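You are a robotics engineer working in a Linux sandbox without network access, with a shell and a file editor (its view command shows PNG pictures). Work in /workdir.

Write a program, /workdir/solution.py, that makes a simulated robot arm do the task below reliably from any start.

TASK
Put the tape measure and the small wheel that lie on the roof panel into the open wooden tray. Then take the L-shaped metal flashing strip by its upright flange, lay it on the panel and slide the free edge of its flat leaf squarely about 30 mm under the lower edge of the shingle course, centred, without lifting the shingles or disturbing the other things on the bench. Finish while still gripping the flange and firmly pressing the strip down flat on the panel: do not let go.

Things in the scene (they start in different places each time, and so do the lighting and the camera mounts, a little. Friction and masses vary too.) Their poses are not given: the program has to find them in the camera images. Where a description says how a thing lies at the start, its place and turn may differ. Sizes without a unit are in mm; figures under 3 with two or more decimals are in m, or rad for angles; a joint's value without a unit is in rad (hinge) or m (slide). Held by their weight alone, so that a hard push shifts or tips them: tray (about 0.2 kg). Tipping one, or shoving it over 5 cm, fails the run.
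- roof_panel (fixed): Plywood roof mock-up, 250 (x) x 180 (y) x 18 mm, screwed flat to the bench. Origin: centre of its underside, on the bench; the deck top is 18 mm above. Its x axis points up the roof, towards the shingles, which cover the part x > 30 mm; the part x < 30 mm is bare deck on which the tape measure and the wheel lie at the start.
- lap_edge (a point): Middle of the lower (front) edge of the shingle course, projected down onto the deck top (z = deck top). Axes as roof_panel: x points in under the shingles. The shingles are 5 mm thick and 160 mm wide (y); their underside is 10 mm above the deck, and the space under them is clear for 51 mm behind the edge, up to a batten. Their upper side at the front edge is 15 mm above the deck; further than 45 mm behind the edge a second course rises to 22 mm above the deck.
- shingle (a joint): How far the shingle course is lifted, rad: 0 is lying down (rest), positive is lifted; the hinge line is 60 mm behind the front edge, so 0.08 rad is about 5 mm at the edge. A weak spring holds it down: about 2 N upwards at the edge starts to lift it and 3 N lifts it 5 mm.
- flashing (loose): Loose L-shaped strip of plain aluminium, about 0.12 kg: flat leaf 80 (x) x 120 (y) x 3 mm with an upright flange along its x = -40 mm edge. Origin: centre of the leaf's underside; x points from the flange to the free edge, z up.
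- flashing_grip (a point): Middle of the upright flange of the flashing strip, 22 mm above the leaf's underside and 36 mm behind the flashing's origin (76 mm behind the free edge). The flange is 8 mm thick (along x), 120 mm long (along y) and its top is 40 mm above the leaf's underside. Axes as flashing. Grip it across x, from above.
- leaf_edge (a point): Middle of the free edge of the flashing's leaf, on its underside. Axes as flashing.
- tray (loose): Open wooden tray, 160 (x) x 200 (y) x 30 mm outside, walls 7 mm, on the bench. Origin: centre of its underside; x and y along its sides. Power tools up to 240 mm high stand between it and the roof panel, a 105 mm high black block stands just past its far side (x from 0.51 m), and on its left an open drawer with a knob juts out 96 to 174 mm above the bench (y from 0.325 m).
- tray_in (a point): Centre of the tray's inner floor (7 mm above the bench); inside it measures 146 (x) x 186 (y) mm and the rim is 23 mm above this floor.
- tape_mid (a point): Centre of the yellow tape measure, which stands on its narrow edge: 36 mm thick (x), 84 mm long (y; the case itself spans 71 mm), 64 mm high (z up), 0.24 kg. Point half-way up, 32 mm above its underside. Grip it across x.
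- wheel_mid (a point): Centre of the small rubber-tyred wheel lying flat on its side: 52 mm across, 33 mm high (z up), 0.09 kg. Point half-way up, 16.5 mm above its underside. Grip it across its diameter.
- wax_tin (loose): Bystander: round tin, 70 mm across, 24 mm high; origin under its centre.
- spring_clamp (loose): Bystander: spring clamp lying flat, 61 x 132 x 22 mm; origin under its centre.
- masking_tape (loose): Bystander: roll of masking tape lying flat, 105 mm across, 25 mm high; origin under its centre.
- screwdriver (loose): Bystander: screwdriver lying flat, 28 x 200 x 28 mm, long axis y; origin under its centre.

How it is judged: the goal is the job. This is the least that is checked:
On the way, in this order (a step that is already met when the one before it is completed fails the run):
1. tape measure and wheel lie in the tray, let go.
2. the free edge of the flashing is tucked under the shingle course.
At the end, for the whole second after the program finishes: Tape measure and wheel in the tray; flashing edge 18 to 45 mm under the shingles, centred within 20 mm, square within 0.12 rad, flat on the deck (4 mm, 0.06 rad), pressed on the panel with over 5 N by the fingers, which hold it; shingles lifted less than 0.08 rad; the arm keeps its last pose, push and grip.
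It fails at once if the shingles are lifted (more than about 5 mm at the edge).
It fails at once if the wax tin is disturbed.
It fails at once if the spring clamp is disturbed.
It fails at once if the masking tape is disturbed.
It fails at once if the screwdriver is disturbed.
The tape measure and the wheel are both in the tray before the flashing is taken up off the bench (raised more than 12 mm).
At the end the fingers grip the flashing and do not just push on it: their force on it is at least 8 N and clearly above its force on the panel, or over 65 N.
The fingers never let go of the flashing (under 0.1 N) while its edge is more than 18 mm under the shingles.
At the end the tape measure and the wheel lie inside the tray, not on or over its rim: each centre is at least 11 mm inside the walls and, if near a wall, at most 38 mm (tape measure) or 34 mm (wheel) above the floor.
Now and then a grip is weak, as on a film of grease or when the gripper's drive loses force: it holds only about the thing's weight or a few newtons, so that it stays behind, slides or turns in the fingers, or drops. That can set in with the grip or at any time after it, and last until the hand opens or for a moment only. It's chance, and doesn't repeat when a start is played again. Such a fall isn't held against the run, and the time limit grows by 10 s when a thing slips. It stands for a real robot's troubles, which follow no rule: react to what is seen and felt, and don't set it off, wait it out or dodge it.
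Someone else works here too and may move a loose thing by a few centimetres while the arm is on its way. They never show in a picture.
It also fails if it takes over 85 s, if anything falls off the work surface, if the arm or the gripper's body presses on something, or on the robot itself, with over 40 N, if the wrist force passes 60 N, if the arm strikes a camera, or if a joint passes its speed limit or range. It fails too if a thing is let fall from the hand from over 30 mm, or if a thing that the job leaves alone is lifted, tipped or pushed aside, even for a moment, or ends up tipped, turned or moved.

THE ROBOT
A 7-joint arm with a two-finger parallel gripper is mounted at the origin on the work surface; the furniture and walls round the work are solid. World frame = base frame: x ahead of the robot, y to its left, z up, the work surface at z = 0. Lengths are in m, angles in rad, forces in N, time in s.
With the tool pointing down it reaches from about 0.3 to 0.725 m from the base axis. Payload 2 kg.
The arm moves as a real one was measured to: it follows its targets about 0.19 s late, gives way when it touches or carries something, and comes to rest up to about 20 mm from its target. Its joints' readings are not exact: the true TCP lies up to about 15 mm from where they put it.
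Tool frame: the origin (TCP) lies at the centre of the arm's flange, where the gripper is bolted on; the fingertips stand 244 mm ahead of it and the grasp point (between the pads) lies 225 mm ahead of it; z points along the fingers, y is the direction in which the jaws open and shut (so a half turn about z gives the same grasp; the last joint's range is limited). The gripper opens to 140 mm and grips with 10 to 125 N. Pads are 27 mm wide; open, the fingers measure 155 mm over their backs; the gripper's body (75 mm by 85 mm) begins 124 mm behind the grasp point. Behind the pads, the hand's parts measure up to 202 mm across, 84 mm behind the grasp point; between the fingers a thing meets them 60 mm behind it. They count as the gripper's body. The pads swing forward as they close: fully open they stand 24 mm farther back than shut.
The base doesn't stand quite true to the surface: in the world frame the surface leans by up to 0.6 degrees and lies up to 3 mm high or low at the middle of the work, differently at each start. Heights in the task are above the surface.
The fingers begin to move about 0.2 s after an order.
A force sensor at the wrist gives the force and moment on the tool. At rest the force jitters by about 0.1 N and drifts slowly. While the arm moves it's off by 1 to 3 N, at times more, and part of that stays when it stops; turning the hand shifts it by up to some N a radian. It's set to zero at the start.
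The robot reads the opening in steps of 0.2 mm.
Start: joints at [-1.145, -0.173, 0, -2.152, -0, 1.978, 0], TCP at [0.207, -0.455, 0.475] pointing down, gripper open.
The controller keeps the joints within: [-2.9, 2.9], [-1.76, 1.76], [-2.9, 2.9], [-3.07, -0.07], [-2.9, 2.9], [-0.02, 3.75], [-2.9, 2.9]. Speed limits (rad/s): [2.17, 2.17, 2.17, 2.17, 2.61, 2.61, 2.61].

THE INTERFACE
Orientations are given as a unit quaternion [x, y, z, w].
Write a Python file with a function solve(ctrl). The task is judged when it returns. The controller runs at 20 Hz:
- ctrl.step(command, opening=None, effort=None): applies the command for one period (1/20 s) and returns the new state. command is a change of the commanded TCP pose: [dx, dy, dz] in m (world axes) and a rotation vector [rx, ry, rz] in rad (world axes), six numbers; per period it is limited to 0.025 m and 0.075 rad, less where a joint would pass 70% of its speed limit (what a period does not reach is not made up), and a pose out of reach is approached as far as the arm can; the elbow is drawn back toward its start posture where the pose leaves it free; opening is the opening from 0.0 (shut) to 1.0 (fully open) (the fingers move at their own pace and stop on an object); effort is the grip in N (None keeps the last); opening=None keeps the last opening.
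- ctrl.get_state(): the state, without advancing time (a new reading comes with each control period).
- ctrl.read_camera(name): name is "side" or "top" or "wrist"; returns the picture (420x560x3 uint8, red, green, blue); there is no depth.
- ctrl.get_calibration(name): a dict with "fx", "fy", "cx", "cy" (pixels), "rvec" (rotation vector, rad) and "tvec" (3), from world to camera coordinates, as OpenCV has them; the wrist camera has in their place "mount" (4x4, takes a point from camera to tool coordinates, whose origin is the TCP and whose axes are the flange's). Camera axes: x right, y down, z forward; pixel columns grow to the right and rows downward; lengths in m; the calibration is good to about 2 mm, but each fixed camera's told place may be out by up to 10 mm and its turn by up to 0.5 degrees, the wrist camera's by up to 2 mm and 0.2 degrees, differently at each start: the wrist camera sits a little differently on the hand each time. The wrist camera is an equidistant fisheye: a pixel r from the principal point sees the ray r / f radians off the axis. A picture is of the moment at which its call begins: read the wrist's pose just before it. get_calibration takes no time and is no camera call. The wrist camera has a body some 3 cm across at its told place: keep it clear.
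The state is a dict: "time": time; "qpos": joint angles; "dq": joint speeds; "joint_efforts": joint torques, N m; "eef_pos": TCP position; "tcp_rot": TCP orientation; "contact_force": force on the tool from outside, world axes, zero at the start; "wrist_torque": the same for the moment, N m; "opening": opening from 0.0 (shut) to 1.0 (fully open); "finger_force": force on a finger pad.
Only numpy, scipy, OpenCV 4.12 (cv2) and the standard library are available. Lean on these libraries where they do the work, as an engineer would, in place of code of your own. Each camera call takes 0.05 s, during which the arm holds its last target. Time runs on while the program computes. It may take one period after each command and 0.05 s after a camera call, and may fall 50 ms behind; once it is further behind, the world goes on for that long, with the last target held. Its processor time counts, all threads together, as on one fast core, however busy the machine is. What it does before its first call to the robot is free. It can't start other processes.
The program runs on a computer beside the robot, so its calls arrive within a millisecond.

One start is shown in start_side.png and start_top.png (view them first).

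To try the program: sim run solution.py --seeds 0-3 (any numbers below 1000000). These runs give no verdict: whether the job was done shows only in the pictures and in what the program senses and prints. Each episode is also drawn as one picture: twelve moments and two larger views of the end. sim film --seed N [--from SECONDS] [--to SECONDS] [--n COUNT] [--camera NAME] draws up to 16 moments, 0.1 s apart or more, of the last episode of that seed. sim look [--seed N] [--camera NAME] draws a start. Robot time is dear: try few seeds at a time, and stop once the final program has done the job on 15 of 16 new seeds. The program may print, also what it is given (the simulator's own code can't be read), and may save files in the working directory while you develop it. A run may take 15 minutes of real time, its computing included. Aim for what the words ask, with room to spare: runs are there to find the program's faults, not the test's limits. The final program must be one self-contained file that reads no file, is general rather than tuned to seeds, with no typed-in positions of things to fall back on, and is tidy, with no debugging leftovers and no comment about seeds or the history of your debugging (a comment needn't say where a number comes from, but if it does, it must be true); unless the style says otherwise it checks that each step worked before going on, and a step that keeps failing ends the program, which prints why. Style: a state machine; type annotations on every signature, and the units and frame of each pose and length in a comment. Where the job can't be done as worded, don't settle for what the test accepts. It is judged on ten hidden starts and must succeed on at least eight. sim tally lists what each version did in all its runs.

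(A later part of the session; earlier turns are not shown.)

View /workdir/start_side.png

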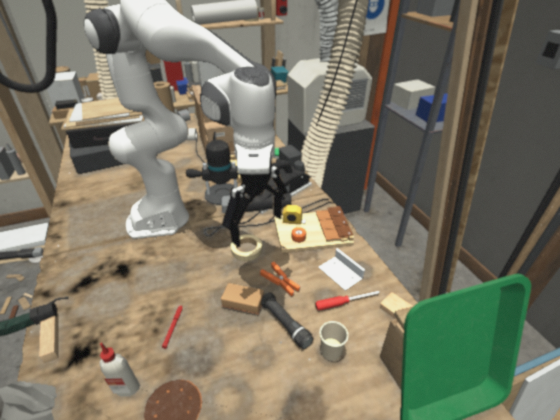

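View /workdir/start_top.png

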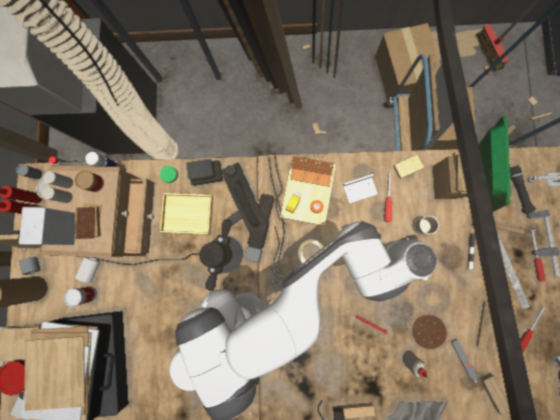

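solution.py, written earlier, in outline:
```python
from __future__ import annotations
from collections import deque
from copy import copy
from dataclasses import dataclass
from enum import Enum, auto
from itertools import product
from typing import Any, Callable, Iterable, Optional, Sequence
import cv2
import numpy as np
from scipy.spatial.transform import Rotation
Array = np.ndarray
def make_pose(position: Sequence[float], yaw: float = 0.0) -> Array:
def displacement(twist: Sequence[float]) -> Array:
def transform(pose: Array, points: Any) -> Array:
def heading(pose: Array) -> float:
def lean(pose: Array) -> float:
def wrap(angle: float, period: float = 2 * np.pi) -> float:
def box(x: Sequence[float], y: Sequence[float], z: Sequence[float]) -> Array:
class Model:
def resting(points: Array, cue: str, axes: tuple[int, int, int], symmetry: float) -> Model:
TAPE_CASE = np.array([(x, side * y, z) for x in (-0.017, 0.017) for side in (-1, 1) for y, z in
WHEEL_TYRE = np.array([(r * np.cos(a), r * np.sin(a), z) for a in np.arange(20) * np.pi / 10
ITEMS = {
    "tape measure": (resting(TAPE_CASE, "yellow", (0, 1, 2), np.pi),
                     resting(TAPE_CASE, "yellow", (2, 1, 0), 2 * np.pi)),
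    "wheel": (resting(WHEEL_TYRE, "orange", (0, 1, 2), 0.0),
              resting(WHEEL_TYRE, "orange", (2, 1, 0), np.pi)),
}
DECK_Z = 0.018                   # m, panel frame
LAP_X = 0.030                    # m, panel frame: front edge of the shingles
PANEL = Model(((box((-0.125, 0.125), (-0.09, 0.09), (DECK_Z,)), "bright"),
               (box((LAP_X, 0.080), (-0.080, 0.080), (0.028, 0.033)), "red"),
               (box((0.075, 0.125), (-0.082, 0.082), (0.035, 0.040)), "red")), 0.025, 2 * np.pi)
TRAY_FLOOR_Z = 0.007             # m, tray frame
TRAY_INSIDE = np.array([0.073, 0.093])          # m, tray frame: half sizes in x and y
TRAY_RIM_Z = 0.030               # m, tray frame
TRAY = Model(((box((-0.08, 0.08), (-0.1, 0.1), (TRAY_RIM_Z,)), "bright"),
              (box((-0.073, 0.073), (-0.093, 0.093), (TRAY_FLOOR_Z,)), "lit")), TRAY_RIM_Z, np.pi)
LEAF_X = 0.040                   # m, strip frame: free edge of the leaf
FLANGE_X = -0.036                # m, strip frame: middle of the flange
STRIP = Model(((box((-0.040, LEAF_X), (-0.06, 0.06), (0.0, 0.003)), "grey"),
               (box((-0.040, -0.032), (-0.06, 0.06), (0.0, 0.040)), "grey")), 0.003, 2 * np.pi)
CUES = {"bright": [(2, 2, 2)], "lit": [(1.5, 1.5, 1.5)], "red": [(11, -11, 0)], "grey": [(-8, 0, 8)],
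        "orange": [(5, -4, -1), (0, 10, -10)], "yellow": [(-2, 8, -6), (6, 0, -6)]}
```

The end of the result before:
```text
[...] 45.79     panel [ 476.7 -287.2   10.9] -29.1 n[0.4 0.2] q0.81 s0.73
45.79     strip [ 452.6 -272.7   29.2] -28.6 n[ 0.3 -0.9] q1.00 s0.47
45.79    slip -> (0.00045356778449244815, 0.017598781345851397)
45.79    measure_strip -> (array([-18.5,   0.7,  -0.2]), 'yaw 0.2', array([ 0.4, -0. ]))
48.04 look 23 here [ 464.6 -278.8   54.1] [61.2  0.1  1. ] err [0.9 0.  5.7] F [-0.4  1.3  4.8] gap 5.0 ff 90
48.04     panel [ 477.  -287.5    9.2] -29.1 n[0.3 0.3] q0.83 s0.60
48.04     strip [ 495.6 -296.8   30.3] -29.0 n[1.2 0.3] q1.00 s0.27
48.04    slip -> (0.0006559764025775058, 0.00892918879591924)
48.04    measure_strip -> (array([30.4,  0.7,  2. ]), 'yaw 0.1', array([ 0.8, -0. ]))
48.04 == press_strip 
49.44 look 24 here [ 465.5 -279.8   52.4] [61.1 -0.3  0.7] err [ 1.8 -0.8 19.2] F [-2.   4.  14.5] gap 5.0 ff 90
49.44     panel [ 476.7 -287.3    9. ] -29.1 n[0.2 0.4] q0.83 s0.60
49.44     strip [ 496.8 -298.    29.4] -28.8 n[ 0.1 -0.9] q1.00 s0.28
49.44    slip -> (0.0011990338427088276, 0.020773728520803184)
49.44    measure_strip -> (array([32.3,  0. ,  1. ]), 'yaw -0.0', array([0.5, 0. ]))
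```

View /workdir/m1.png

View /workdir/pics/film_5_0.png

```bash
cd /workdir; cat > tl.py <<'E'
import sys,pickle
from solution import *
np.set_printoptions(precision=1,suppress=True,linewidth=200)
cal,log,pics=pickle.load(open(f'data/r_{sys.argv[1]}.pkl','rb'))
st=int(sys.argv[4]) if len(sys.argv)>4 else 1
for s,t,push,z in log[::st]:
    if float(sys.argv[2])<=s['time']<=float(sys.argv[3]):
        T=make_pose(s['eef_pos']);T[:3,:3]=Rotation.from_quat(s['tcp_rot']).as_matrix(); h=hand_target(T,t[3])
        print('%.2f'%s['time'],t[:3]*1e3,h[:3]*1e3,np.degrees(h[3:]),'F',s['contact_force']-z,'M',s['wrist_torque']*100,'gap %.1f ff %.1f'%(s['opening']*140,s['finger_force']),push)
E
python3 tl.py 0 6.1 7.5; echo; python3 tl.py 0 16.9 19.2; echo; python3 tl.py 0 44.5 50 2
```

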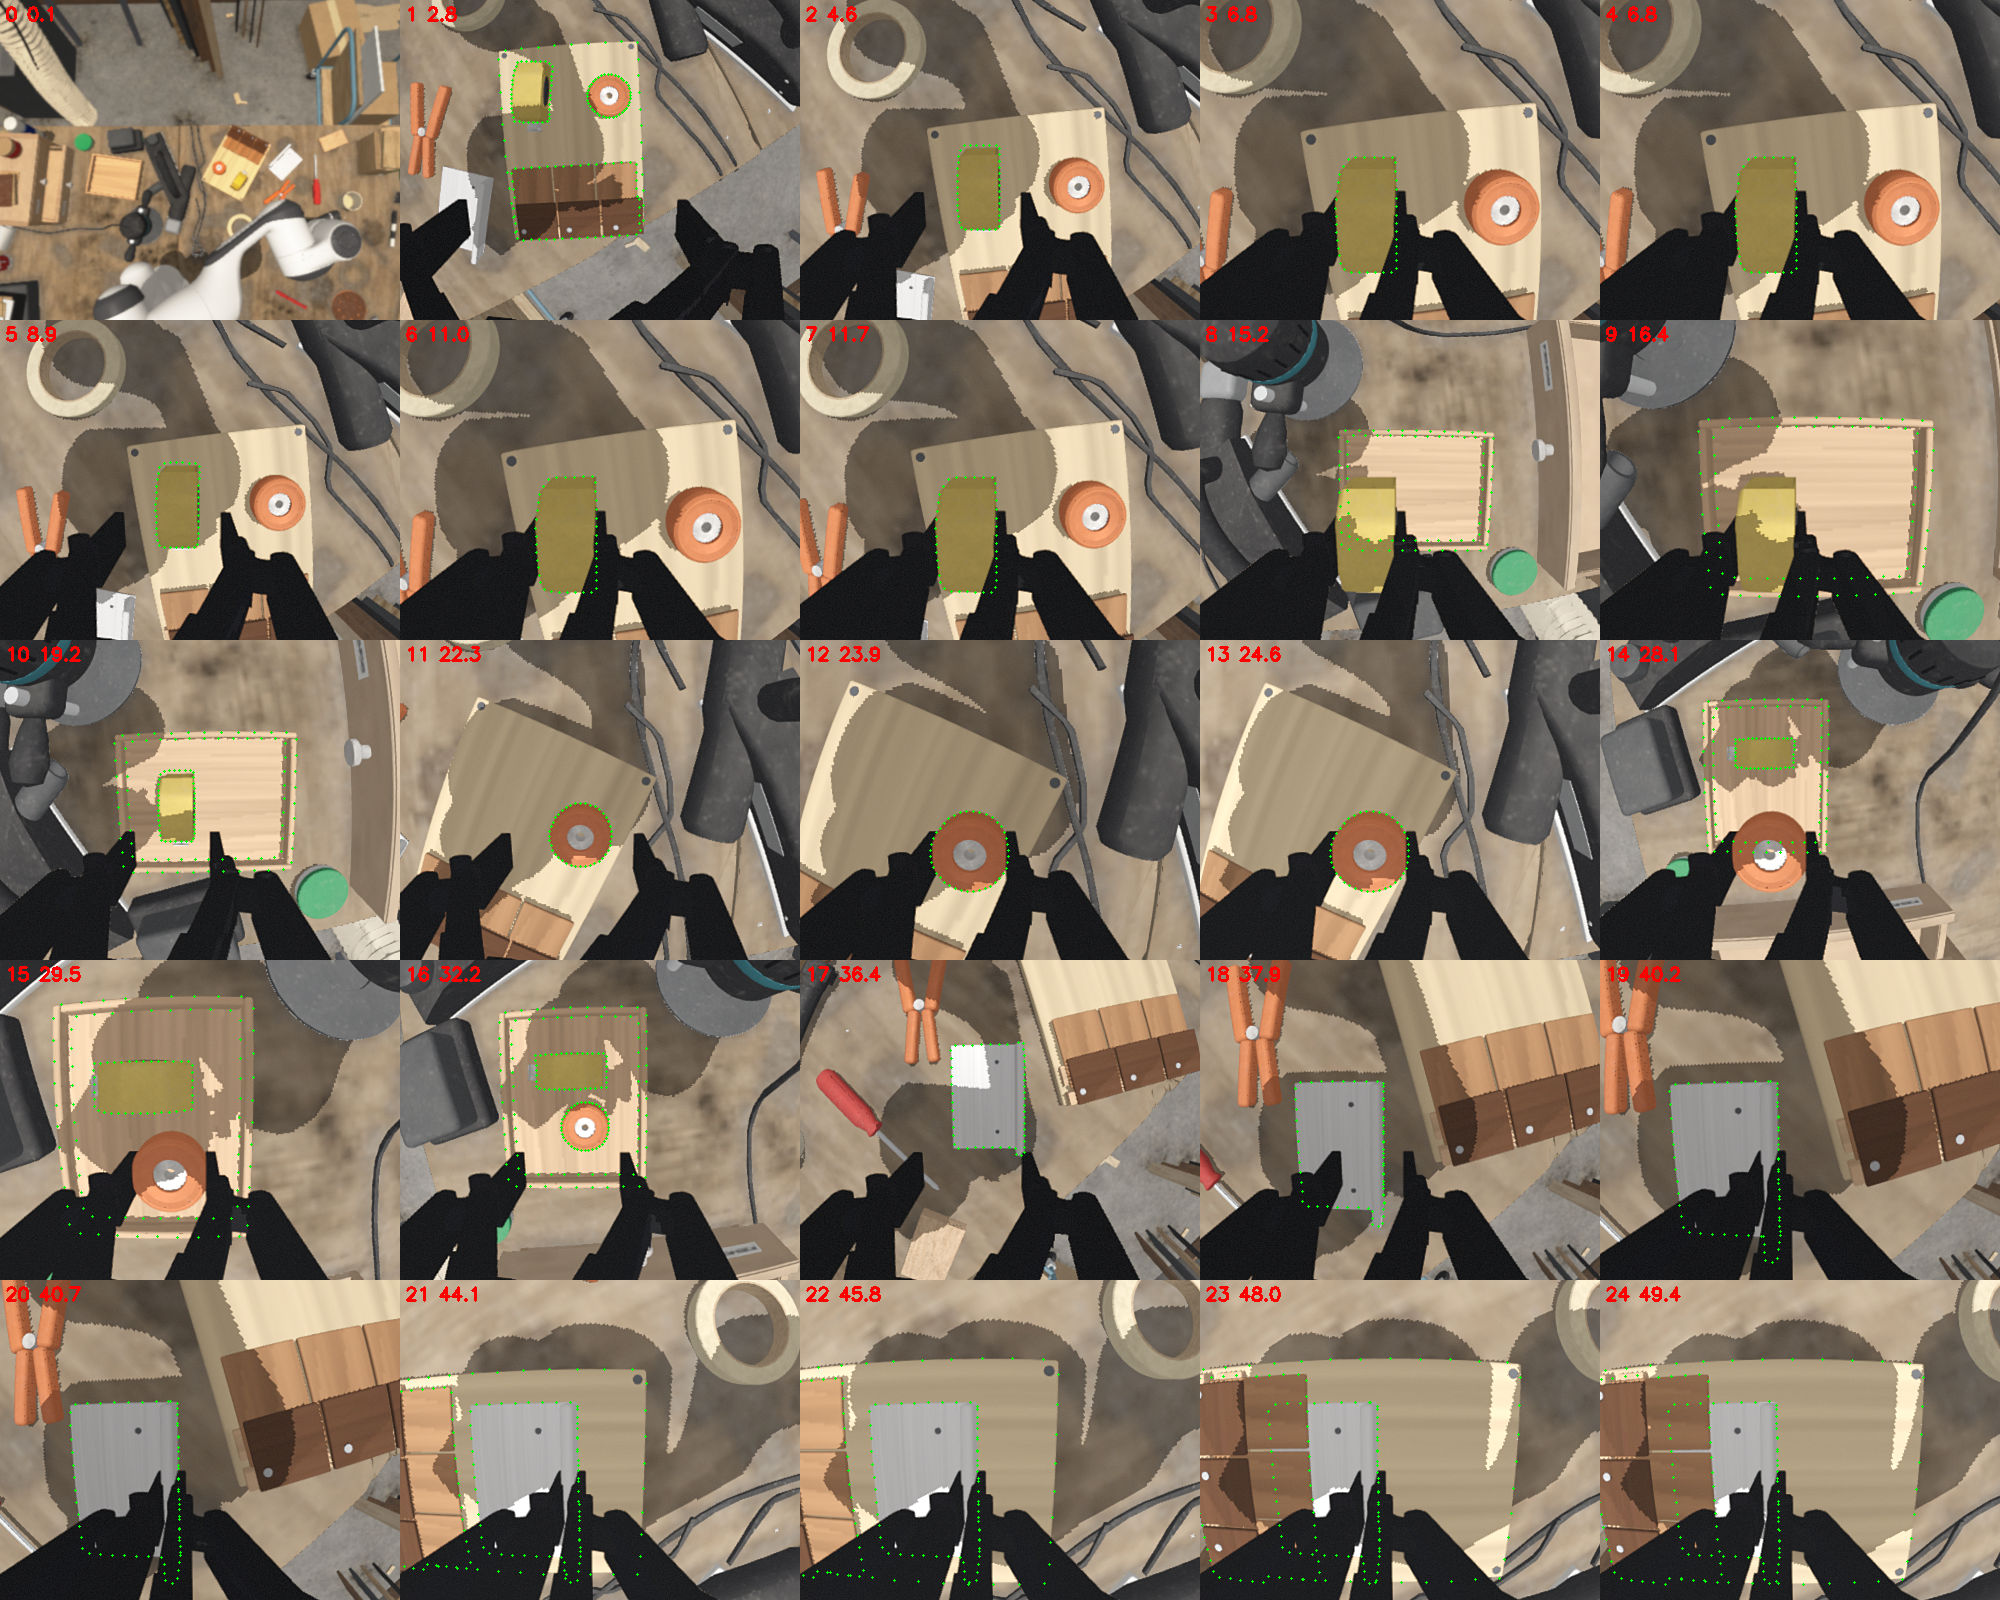

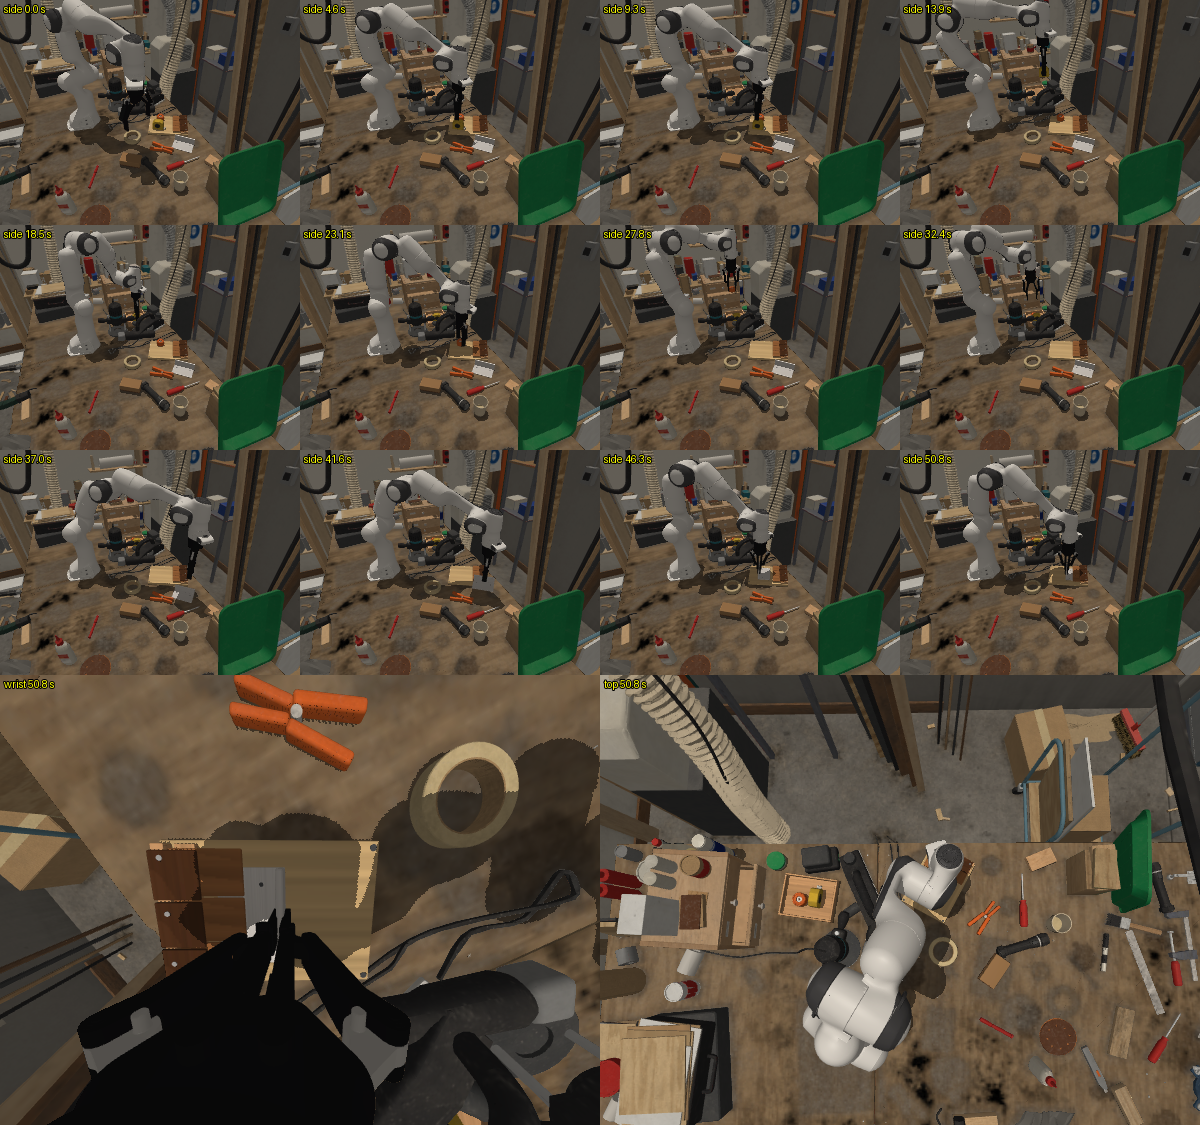

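```text
6.10 [ 397.4 -295.3   55.4] [ 398.8 -294.    54.7] [-36.4   0.5  -0.2] F [ 0.   0.5 -0.3] M [-4.   5.6  1. ] gap 67.9 ff 0.0 None
6.15 [ 397.4 -295.3   55.4] [ 399.  -294.1   54.7] [-36.4   0.5  -0.2] F [0.1 0.2 0.3] M [-2.9  5.7  1. ] gap 67.9 ff 0.0 None
6.20 [ 397.4 -295.3   55.4] [ 399.2 -294.3   54.8] [-36.3   0.5  -0.3] F [0.1 0.2 0.1] M [-3.   4.8  1. ] gap 67.9 ff 0.0 None
6.25 [ 397.4 -295.3   55.4] [ 399.3 -294.5   54.9] [-36.3   0.4  -0.3] F [-0.   0.1 -0. ] M [-3.2  4.4  0.9] gap 67.9 ff 0.0 None
6.30 [ 397.4 -295.3   55.4] [ 399.3 -294.7   54.9] [-36.2   0.4  -0.2] F [-0.   0.  -0.1] M [-3.3  3.9  1. ] gap 67.9 ff 0.0 None
6.35 [ 397.4 -295.3   55.4] [ 399.1 -294.9   54.9] [-36.2   0.4  -0.2] F [0.1 0.3 0.3] M [-2.4  3.7  1.2] gap 67.9 ff 0.0 None
6.40 [ 397.4 -295.3   55.4] [ 399.  -295.1   54.9] [-36.2   0.3  -0.2] F [ 0.1  0.  -0.2] M [-3.4  4.   1.1] gap 58.1 ff 0.0 None
6.45 [ 397.4 -295.3   55.4] [ 398.8 -295.3   54.9] [-36.2   0.3  -0.2] F [0.  0.2 0.1] M [-2.6  4.4  0.9] gap 45.6 ff 0.0 None
6.50 [ 397.4 -295.3   55.4] [ 398.9 -295.4   54.9] [-36.2   0.2  -0.1] F [-4.2  1.2 17.5] M [ 36.  146.5 -14.9] gap 33.5 ff 20.5 None
6.55 [ 397.4 -295.3   55.4] [ 399.4 -295.7   55.6] [-36.2   0.1  -0.2] F [ 0.1 -0.2 -1.2] M [-3.8 -2.   0.2] gap 32.8 ff 59.3 None
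6.60 [ 397.4 -295.3   55.4] [ 399.  -295.3   55.2] [-36.3   0.1  -0.1] F [ 0.2 -0.3 -2. ] M [-5.9  0.1  0.6] gap 32.8 ff 59.3 None
6.65 [ 397.4 -295.3   55.4] [ 399.  -295.2   55.2] [-36.3   0.1  -0.1] F [-0.2  0.2  0.3] M [5.7 8.  2.5] gap 32.8 ff 59.7 None
6.70 [ 397.4 -295.3   55.4] [ 399.  -295.3   55.2] [-36.4   0.1  -0.1] F [0.7 0.1 1.1] M [ 4.9 -7.1  1.2] gap 32.8 ff 59.5 None
6.80 [ 397.4 -295.3   56.9] [ 398.8 -295.2   55. ] [-36.4   0.1  -0.1] F [0.2 0.5 0.6] M [ 12.5 -11.2   1.6] gap 33.7 ff 9.0 None
6.90 [ 398.8 -295.2   55.4] [ 398.8 -295.2   55. ] [-36.4   0.1  -0.1] F [-0.2  0.1  0.1] M [ 9.9 -8.5  1.4] gap 34.0 ff 5.7 None
6.95 [ 398.8 -295.2   55.4] [ 398.8 -295.2   55. ] [-36.5   0.1  -0.1] F [-0.2  0.2  0.3] M [ 4.3 -2.3  2.6] gap 34.0 ff 5.6 None
7.00 [ 398.8 -295.2   55.4] [ 398.8 -295.1   55. ] [-36.5   0.1  -0.1] F [-0.5  0.2  0.2] M [-0.3  6.1  2.9] gap 34.0 ff 5.6 None
7.05 [ 398.8 -295.2   55.4] [ 398.8 -295.1   55. ] [-36.5   0.1  -0.1] F [-0.5 -0.1  0.5] M [ 1.  11.6  3. ] gap 34.0 ff 5.6 None
7.10 [ 398.8 -295.2   55.4] [ 398.9 -295.1   55. ] [-36.5   0.   -0.1] F [-0.6  0.2  0.4] M [ 0.9 12.5  3.5] gap 34.0 ff 5.6 None
7.15 [ 398.8 -295.2   55.4] [ 398.9 -295.1   55. ] [-36.5   0.   -0. ] F [-0.8  0.   0.3] M [ 1.6 12.8  2.8] gap 34.0 ff 5.6 None
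7.20 [ 398.8 -295.2   55.4] [ 398.9 -295.1   55. ] [-36.5   0.   -0. ] F [-0.6  0.2  0.4] M [ 2.2 13.2  2.9] gap 34.0 ff 5.6 None
7.25 [ 398.8 -295.2   55.4] [ 398.9 -295.1   55. ] [-36.5   0.   -0. ] F [-0.6  0.2  0.3] M [ 5.8 10.1  3. ] gap 34.0 ff 5.6 None
7.30 [ 398.8 -295.2   55.4] [ 398.9 -295.1   55. ] [-36.5   0.   -0. ] F [-0.5  0.2  0.4] M [ 5.3 11.   3.1] gap 34.0 ff 5.6 None
7.35 [ 398.8 -295.2   55.4] [ 398.9 -295.1   55. ] [-36.5   0.   -0. ] F [-0.4  0.4  0.6] M [7.  8.1 2.5] gap 34.0 ff 5.6 None
7.40 [ 398.8 -295.2   55.4] [ 398.9 -295.1   55. ] [-36.5  -0.   -0. ] F [-0.3 -0.1  0.1] M [-0.8  4.   0.6] gap 43.8 ff 0.0 None
7.45 [ 398.8 -295.2   55.4] [ 398.8 -295.1   55. ] [-36.5  -0.   -0. ] F [-0.1 -0.1  0.1] M [-1.9  4.3  0.4] gap 56.3 ff 0.0 None
7.50 [ 398.8 -295.2   55.4] [ 398.8 -295.2   55. ] [-36.5  -0.   -0. ] F [-0.2 -0.2  0.1] M [-1.8  4.9  1.1] gap 66.1 ff 0.0 None

16.94 [420.  174.1  79.9] [418.  173.4  85.3] [-9.2 -0.1  0.1] F [-0.3 -0.   1.1] M [-6.1  7.8  1.4] gap 32.8 ff 59.2 None
16.99 [420.  174.1  78.1] [418.2 173.6  83.5] [-9.2 -0.1  0.1] F [-0.1 -0.   1.4] M [-6.1  5.6  1.7] gap 32.8 ff 59.2 None
17.04 [420.  174.1  76. ] [418.7 173.7  81.8] [-9.2 -0.   0.1] F [-0.3  0.2  2.1] M [-2.9  3.7  2.3] gap 32.8 ff 59.2 None
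17.09 [420.  174.1  73.6] [419.4 173.8  80.3] [-9.2 -0.   0. ] F [0.1 0.5 2.1] M [-3.6  2.2  2.2] gap 32.8 ff 59.2 None
17.14 [420.  174.1  71.1] [420.  173.8  78.8] [-9.2 -0.  -0. ] F [0.1 0.8 1.9] M [-4.2  2.7  1.9] gap 32.8 ff 59.2 None
17.19 [420.  174.1  68.4] [420.5 173.7  77.4] [-9.2 -0.  -0. ] F [0.  0.3 1.6] M [-5.   2.7  2. ] gap 32.8 ff 59.2 None
17.24 [420.  174.1  65.5] [420.8 173.7  76. ] [-9.2  0.  -0.1] F [0.  0.2 1.8] M [-5.8  2.1  1.8] gap 32.8 ff 59.2 None
17.29 [420.  174.1  62.6] [421.  173.7  74.3] [-9.2  0.  -0.1] F [0.  0.1 1.7] M [-5.9  1.2  1.6] gap 32.8 ff 59.2 None
17.34 [420.  174.1  59.6] [421.1 173.8  72.3] [-9.2 -0.  -0.1] F [0.1 0.  1.6] M [-6.8  1.9  1.5] gap 32.8 ff 59.2 None
17.39 [420.  174.1  56.6] [421.  173.8  69.9] [-9.2 -0.  -0.1] F [ 0.3 -0.1  1.9] M [-6.2  1.9  1.4] gap 32.8 ff 59.2 None
17.44 [420.  174.1  53.6] [420.7 173.9  67.1] [-9.2 -0.  -0.1] F [-0.2 -0.2  1.4] M [-6.5  3.4  1.8] gap 32.8 ff 59.2 None
17.49 [420.  174.1  50.8] [420.3 173.9  64. ] [-9.2 -0.  -0.1] F [-0.   0.1  1.2] M [-6.5  4.5  1.8] gap 32.8 ff 59.2 None
17.54 [420.  174.1  48. ] [420.  173.9  60.6] [-9.2 -0.  -0.1] F [-0.1  0.6  1.2] M [-5.   4.7  1.9] gap 32.8 ff 59.2 None
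17.59 [420.  174.1  45.4] [419.6 173.9  57.2] [-9.2 -0.  -0. ] F [-0.4  0.8  1. ] M [-4.3  6.7  2.6] gap 32.8 ff 59.2 None
17.64 [420.  174.1  43. ] [419.3 173.9  53.7] [-9.2 -0.1 -0. ] F [0.1 0.6 1. ] M [-5.8  6.   2.5] gap 32.8 ff 59.2 None
17.69 [420.  174.1  40.9] [419.2 173.8  50.5] [-9.2 -0.   0. ] F [-0.6  0.7  1.3] M [-3.4  5.2  1.5] gap 32.8 ff 59.2 None
17.74 [420.  174.1  39. ] [419.3 173.8  47.4] [-9.2 -0.   0.1] F [-0.9  0.5  1.4] M [-4.1  5.9  2.7] gap 32.8 ff 59.2 None
17.79 [420.  174.1  37.4] [419.9 174.   46.3] [-9.2 -0.  -0. ] F [2.8 1.5 4.1] M [ 24.1 -76.1   2.2] gap 32.8 ff 59.3 None
17.84 [420.  174.1  36.1] [421.2 174.3  46.1] [-9.2  0.  -0.2] F [-3.8 -0.1 14.5] M [-13.7 112.9   6.1] gap 32.8 ff 60.7 None
17.89 [421.2 174.3  46.1] [421.6 174.4  46.1] [-9.2  0.  -0.3] F [-3.   0.1 10.6] M [-18.1  92.9   4.3] gap 32.8 ff 60.0 None
17.94 [421.2 174.3  46.1] [421.7 174.5  46.1] [-9.2  0.  -0.3] F [-1.7 -0.1  7.8] M [-22.   53.6   2.5] gap 32.8 ff 59.9 None
17.99 [421.2 174.3  46.1] [421.7 174.5  46.1] [-9.2  0.  -0.3] F [-1.7  0.4  7.3] M [-2.5 57.8  3.2] gap 32.8 ff 59.9 None
18.04 [421.2 174.3  46.1] [421.7 174.5  46.1] [-9.2  0.  -0.3] F [-1.5  0.2  7.2] M [-10.9  47.9   3.5] gap 32.8 ff 59.9 None
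18.09 [421.2 174.3  46.1] [421.7 174.4  46.1] [-9.2  0.  -0.3] F [-0.3  0.5  3.9] M [-0.9  6.5  1. ] gap 42.9 ff 0.0 None
18.14 [421.2 174.3  46.1] [421.8 174.3  46.1] [-9.2  0.  -0.3] F [-0.4  0.3  3.7] M [-6.7 11.4  1.8] gap 52.2 ff 0.0 None
18.19 [421.2 174.3  46.1] [421.9 174.1  46.1] [-9.2  0.  -0.3] F [-0.1  0.3  4. ] M [-3.9  5.2  2.2] gap 52.9 ff 0.0 None
18.24 [421.2 174.3  46.1] [421.9 174.   46.1] [-9.3  0.  -0.3] F [-0.2  0.3  3.7] M [-4.5  4.7  2.8] gap 52.9 ff 0.0 None
18.29 [421.2 174.3  46.1] [422.  173.9  46.1] [-9.3  0.  -0.3] F [-0.1  0.3  3.5] M [-6.8  9.6  2.2] gap 52.9 ff 0.0 None
18.34 [421.2 174.3  46.1] [422.  173.8  46.1] [-9.3  0.  -0.3] F [-0.1  0.1  3.6] M [-6.2  7.2  2. ] gap 52.9 ff 0.0 None
18.39 [421.2 174.3  47.6] [422.  173.9  46.1] [-9.3  0.  -0.3] F [0.  0.1 3.9] M [-5.6  4.8  1.7] gap 52.9 ff 0.0 None
18.44 [421.2 174.3  52.2] [422.  174.   46.1] [-9.3  0.  -0.3] F [-0.1  0.3  3.7] M [-6.1  7.   1.8] gap 52.9 ff 0.0 None
18.49 [421.2 174.3  59.5] [421.9 174.1  46.1] [-9.2  0.  -0.3] F [-0.2  0.2  3.7] M [-6.5  9.3  1.9] gap 52.9 ff 0.0 None
18.54 [421.2 174.3  69.4] [422.3 174.4  46.4] [-9.2  0.  -0.4] F [-0.6  0.2  3.6] M [-6.9 13.3  1.7] gap 52.9 ff 0.0 None
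18.59 [421.2 174.3  81.4] [423.2 174.9  47.4] [-9.2  0.1 -0.4] F [-0.5  0.4  3. ] M [-3.7  6.3  1.7] gap 52.9 ff 0.0 None
18.64 [421.2 174.3  95.1] [423.9 175.2  49.7] [-9.2  0.  -0.4] F [-0.7  0.7  2. ] M [-2.7  8.1  2.4] gap 52.9 ff 0.0 None
18.69 [421.2 174.3 109.8] [424.5 175.1  54.4] [-9.2 -0.1 -0.2] F [-0.5  0.5  1.3] M [-2.2  8.5  2.1] gap 52.9 ff 0.0 None
18.74 [421.2 174.3 124.9] [425.2 174.7  61.9] [-9.2 -0.3 -0. ] F [-0.4  0.2  1.9] M [-2.3  8.7  1.6] gap 52.9 ff 0.0 None
18.79 [421.2 174.3 140. ] [426.3 174.1  72.6] [-9.3 -0.5  0.1] F [0.2 0.6 1.9] M [-1.5  4.9  2.6] gap 52.9 ff 0.0 None
18.84 [421.2 174.3 154.2] [427.6 173.6  86.5] [-9.3 -0.7  0.2] F [-0.3  1.1  1.3] M [-3.1  1.8  1.9] gap 52.9 ff 0.0 None
18.89 [421.2 174.3 167.1] [429.  173.3 102.9] [-9.5 -0.8  0.1] F [1.  0.5 2.4] M [-3.  -2.3  1.2] gap 52.9 ff 0.0 None
18.94 [421.2 174.3 178.1] [430.  173.5 121. ] [-9.6 -0.8 -0.1] F [1.  0.8 3. ] M [-2.  -3.3  1.2] gap 52.9 ff 0.0 None
18.99 [421.2 174.3 186.7] [430.2 173.8 139.7] [-9.8 -0.7 -0.4] F [ 0.8 -0.2  3.6] M [-1.7 -3.2  1.3] gap 52.9 ff 0.0 None
19.04 [421.2 174.3 192.7] [429.5 174.3 157.7] [-10.   -0.6  -0.7] F [ 0.2 -0.1  5. ] M [-3.  -2.5  1.1] gap 52.9 ff 0.0 None
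19.09 [421.2 174.3 195.7] [427.9 174.6 173.8] [-10.1  -0.4  -1. ] F [0.1 0.  5.1] M [-0.8  1.   1.3] gap 52.9 ff 0.0 None
19.14 [421.2 174.3 196.1] [425.6 174.8 186.8] [-10.1  -0.3  -1.2] F [-0.5 -0.   6.4] M [-2.8  7.3  1.5] gap 52.9 ff 0.0 None

44.54 [ 418.3 -254.3   69.3] [ 417.4 -253.8   73.4] [61.3  0.2  1.5] F [ 0.3  0.5 -0.1] M [-20.6  -1.6   5.1] gap 5.0 ff 89.1 None
44.64 [ 418.3 -254.3   66.6] [ 418.  -253.8   71. ] [61.4  0.2  1.4] F [ 0.2 -0.   0.2] M [-23.1  -2.9   4.9] gap 5.0 ff 89.1 None
44.74 [ 418.3 -254.3   63.4] [ 419.  -254.7   69. ] [61.3  0.1  1.3] F [-0.2  0.1 -0.3] M [-25.6  -2.6   4.9] gap 5.0 ff 89.1 None
44.84 [ 418.3 -254.3   59.6] [ 419.6 -255.5   67. ] [61.3  0.1  1.2] F [ 0.   0.4 -0. ] M [-25.5  -2.8   4.4] gap 5.0 ff 89.1 None
44.94 [ 418.3 -254.3   55.7] [ 419.9 -255.7   64.5] [61.2  0.1  1.2] F [ 0.6  0.1 -0. ] M [-26.5  -4.    5.2] gap 5.0 ff 89.1 None
45.04 [ 418.3 -254.3   51.7] [ 419.9 -255.2   61. ] [61.3  0.2  1.2] F [ 0.5 -0.   0.5] M [-26.1  -3.3   5. ] gap 5.0 ff 89.1 None
45.14 [ 418.3 -254.3   48. ] [ 419.5 -254.4   56.5] [61.3  0.2  1.2] F [-0.1 -0.1  0.4] M [-25.6  -2.9   5.1] gap 5.0 ff 89.1 None
45.24 [ 418.3 -254.3   44.7] [ 419.8 -254.1   53. ] [61.4  0.2  1. ] F [-2.3  1.7  8.7] M [-42.3  50.5  -6.4] gap 5.0 ff 90.4 None
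45.34 [ 419.8 -254.1   53.5] [ 421.3 -255.    53.3] [61.4 -0.   0.8] F [-0.8  1.2  4.1] M [-29.1  12.1   1.1] gap 5.0 ff 89.8 5.0
45.44 [ 419.8 -254.1   53.3] [ 421.3 -254.9   53.3] [61.4 -0.   0.8] F [-0.9  0.8  4.3] M [-36.2  19.   -0. ] gap 5.0 ff 89.8 5.0
45.54 [ 419.8 -254.1   53.1] [ 421.3 -254.9   53.3] [61.4 -0.   0.8] F [-0.9  0.5  4.1] M [-44.9  21.9  -2. ] gap 5.0 ff 89.8 5.0
45.64 [ 419.8 -254.1   52.9] [ 421.3 -254.9   53.3] [61.4 -0.   0.8] F [-1.   0.7  4.1] M [-46.4  21.5  -1.4] gap 5.0 ff 89.8 5.0
45.74 [ 419.8 -254.1   52.7] [ 421.3 -254.9   53.3] [61.4 -0.   0.8] F [-1.1  0.6  4.2] M [-44.5  21.1  -1.7] gap 5.0 ff 89.8 5.0
45.89 [ 420.2 -254.3   52.5] [ 421.3 -254.9   53.3] [61.4 -0.1  0.8] F [-1.   0.7  4.2] M [-44.4  21.3  -1.2] gap 5.0 ff 89.8 5.0
45.99 [ 421.5 -255.1   52.3] [ 421.3 -254.9   53.3] [61.4 -0.1  0.8] F [-1.1  0.8  4.2] M [-42.7  20.3  -1. ] gap 5.0 ff 89.8 5.0
46.09 [ 423.6 -256.2   52. ] [ 421.3 -254.9   53.3] [61.4 -0.1  0.8] F [-0.9  0.6  4.3] M [-42.1  21.2  -0.9] gap 5.0 ff 89.8 5.0
46.19 [ 426.4 -257.8   51.8] [ 421.5 -254.9   53.4] [61.4 -0.1  0.8] F [-1.1  0.6  3.5] M [-37.4  23.9  -1.2] gap 5.0 ff 89.7 5.0
46.29 [ 429.7 -259.7   51.4] [ 422.3 -255.3   53.7] [61.4 -0.1  0.8] F [-0.5  0.6  1.5] M [-28.9  12.4   2.6] gap 5.0 ff 89.4 5.0
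46.39 [ 433.6 -261.9   50.5] [ 424.6 -256.3   53.6] [61.5 -0.2  0.7] F [-1.2  0.9  2.3] M [-28.3  17.5   2. ] gap 5.0 ff 89.4 5.0
46.49 [ 437.8 -264.2   49.9] [ 428.5 -258.3   53.6] [61.4 -0.2  0.7] F [-0.7  1.6  2.1] M [-27.5  15.5   1.9] gap 5.0 ff 89.4 5.0
46.59 [ 442.1 -266.7   49.3] [ 433.3 -260.9   53.6] [61.4 -0.1  0.7] F [-0.2  0.7  3.9] M [-28.4  15.5   1.1] gap 5.0 ff 89.5 5.0
46.69 [ 446.4 -269.1   49. ] [ 438.4 -263.8   53.7] [61.3 -0.   0.8] F [-0.8  1.   3.8] M [-31.   15.7   1.4] gap 5.0 ff 89.6 5.0
46.79 [ 450.6 -271.4   48.7] [ 443.3 -266.6   53.8] [61.2  0.   0.8] F [-0.5  1.2  4.5] M [-31.6  15.5   0.2] gap 5.0 ff 89.7 5.0
46.89 [ 454.4 -273.6   48.6] [ 447.5 -269.1   53.8] [61.2  0.   0.8] F [-0.7  1.4  4.7] M [-32.2  17.8  -0.1] gap 5.0 ff 89.7 5.0
46.99 [ 457.7 -275.4   48.4] [ 451.3 -271.2   53.9] [61.2  0.1  0.9] F [-0.8  1.3  4.2] M [-32.3  18.6  -0.4] gap 5.0 ff 89.7 5.0
47.09 [ 460.3 -276.9   48.3] [ 454.7 -273.1   54. ] [61.2  0.1  0.9] F [-1.   1.7  5.1] M [-30.3  19.4  -0.6] gap 5.0 ff 89.8 5.0
47.19 [ 462.3 -278.    48.3] [ 457.9 -274.8   54. ] [61.1  0.1  0.9] F [-0.7  1.5  4.7] M [-30.3  19.8  -0.4] gap 5.0 ff 89.8 5.0
47.29 [ 463.4 -278.7   48.2] [ 460.7 -276.4   54.1] [61.1  0.1  0.9] F [-0.9  1.1  5. ] M [-31.5  20.6  -0.2] gap 5.0 ff 89.8 5.0
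47.39 [ 463.7 -278.8   48.3] [ 462.9 -277.7   54.1] [61.1  0.1  1. ] F [-0.9  1.2  5.4] M [-31.   20.   -0.5] gap 5.0 ff 89.8 5.0
47.49 [ 463.7 -278.8   48.4] [ 464.2 -278.5   54.1] [61.1  0.1  1. ] F [-0.7  0.9  5.1] M [-32.4  18.6   0.5] gap 5.0 ff 89.8 5.0
47.59 [ 463.7 -278.8   48.4] [ 464.6 -278.8   54.1] [61.1  0.1  1. ] F [-0.8  1.1  5.3] M [-30.   18.    0.3] gap 5.0 ff 89.8 5.0
47.69 [ 463.7 -278.8   48.4] [ 464.6 -278.8   54.1] [61.2  0.1  1. ] F [-0.7  1.1  5. ] M [-31.2  14.6   1. ] gap 5.0 ff 89.8 5.0
47.79 [ 463.7 -278.8   48.4] [ 464.6 -278.8   54.1] [61.2  0.1  1. ] F [-0.7  1.2  4.9] M [-28.7  13.6   0.6] gap 5.0 ff 89.8 5.0
47.89 [ 463.7 -278.8   48.4] [ 464.6 -278.8   54.1] [61.2  0.1  1. ] F [-0.3  1.2  4.9] M [-27.5  10.9   1.9] gap 5.0 ff 89.8 5.0
47.99 [ 463.7 -278.8   48.4] [ 464.6 -278.8   54.1] [61.2  0.1  1. ] F [-0.4  1.3  4.8] M [-25.3   8.4   3.2] gap 5.0 ff 89.8 5.0
48.14 [ 463.8 -279.    46.4] [ 464.6 -278.8   54.1] [61.2  0.1  1. ] F [-0.6  1.3  4.8] M [-23.8   6.9   3.5] gap 5.0 ff 89.8 14.0
48.24 [ 463.8 -279.    44.4] [ 464.5 -278.8   54. ] [61.2  0.1  1.1] F [-0.7  1.7  5.7] M [-13.5  10.8   3.7] gap 5.0 ff 89.9 14.0
48.34 [ 463.8 -279.    42.4] [ 464.5 -278.8   53.8] [61.2  0.1  1.1] F [-0.6  1.8  6.4] M [-18.7  10.8   2.8] gap 5.0 ff 90.0 14.0
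48.44 [ 463.8 -279.    40.7] [ 464.4 -278.7   53.8] [61.2  0.1  1.1] F [-0.7  2.   7.2] M [-18.1   8.1   2.8] gap 5.0 ff 90.1 14.0
48.54 [ 463.8 -279.    39. ] [ 464.4 -278.7   53.7] [61.2  0.1  1.1] F [-0.7  2.1  7.8] M [-17.8   6.2   4.5] gap 5.0 ff 90.1 14.0
48.64 [ 463.8 -279.    37.6] [ 464.4 -278.7   53.6] [61.2  0.   1.1] F [-0.6  2.2  8.2] M [-16.2   4.9   4.3] gap 5.0 ff 90.2 14.0
48.74 [ 463.8 -279.    36.3] [ 464.4 -278.7   53.5] [61.2  0.   1.1] F [-1.   2.9  9.4] M [-3.3 18.   2.3] gap 5.0 ff 90.3 14.0
48.84 [ 463.8 -279.    35.2] [ 464.7 -278.9   53.2] [61.1 -0.   1. ] F [-1.   2.9 10.4] M [-14.   17.9   0.8] gap 5.0 ff 90.3 14.0
48.94 [ 463.8 -279.    34.4] [ 465.2 -279.4   52.8] [61.1 -0.1  0.8] F [-1.2  3.1 11. ] M [-13.   21.    0.7] gap 5.0 ff 90.3 14.0
49.04 [ 463.8 -279.    33.8] [ 465.5 -279.8   52.6] [61.1 -0.2  0.7] F [-1.3  3.3 12.4] M [-13.1  27.   -0.7] gap 5.0 ff 90.4 14.0
49.14 [ 463.8 -279.    33.4] [ 465.6 -279.8   52.5] [61.1 -0.2  0.7] F [-2.   3.7 13.1] M [-13.   32.9  -2.1] gap 5.0 ff 90.4 14.0
49.24 [ 463.8 -279.    33.2] [ 465.6 -279.8   52.4] [61.1 -0.2  0.7] F [-1.6  3.6 13.6] M [-13.   34.4  -1.5] gap 5.0 ff 90.4 14.0
49.34 [ 463.8 -279.    33.2] [ 465.5 -279.8   52.4] [61.1 -0.2  0.7] F [-2.   3.9 14.3] M [-11.4  38.2  -2.9] gap 5.0 ff 90.4 14.0
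49.49 [ 463.8 -279.    33.2] [ 465.5 -279.8   52.3] [61.1 -0.3  0.7] F [-2.1  4.  15. ] M [-9.2 42.4 -3.4] gap 5.0 ff 90.4 14.0
```

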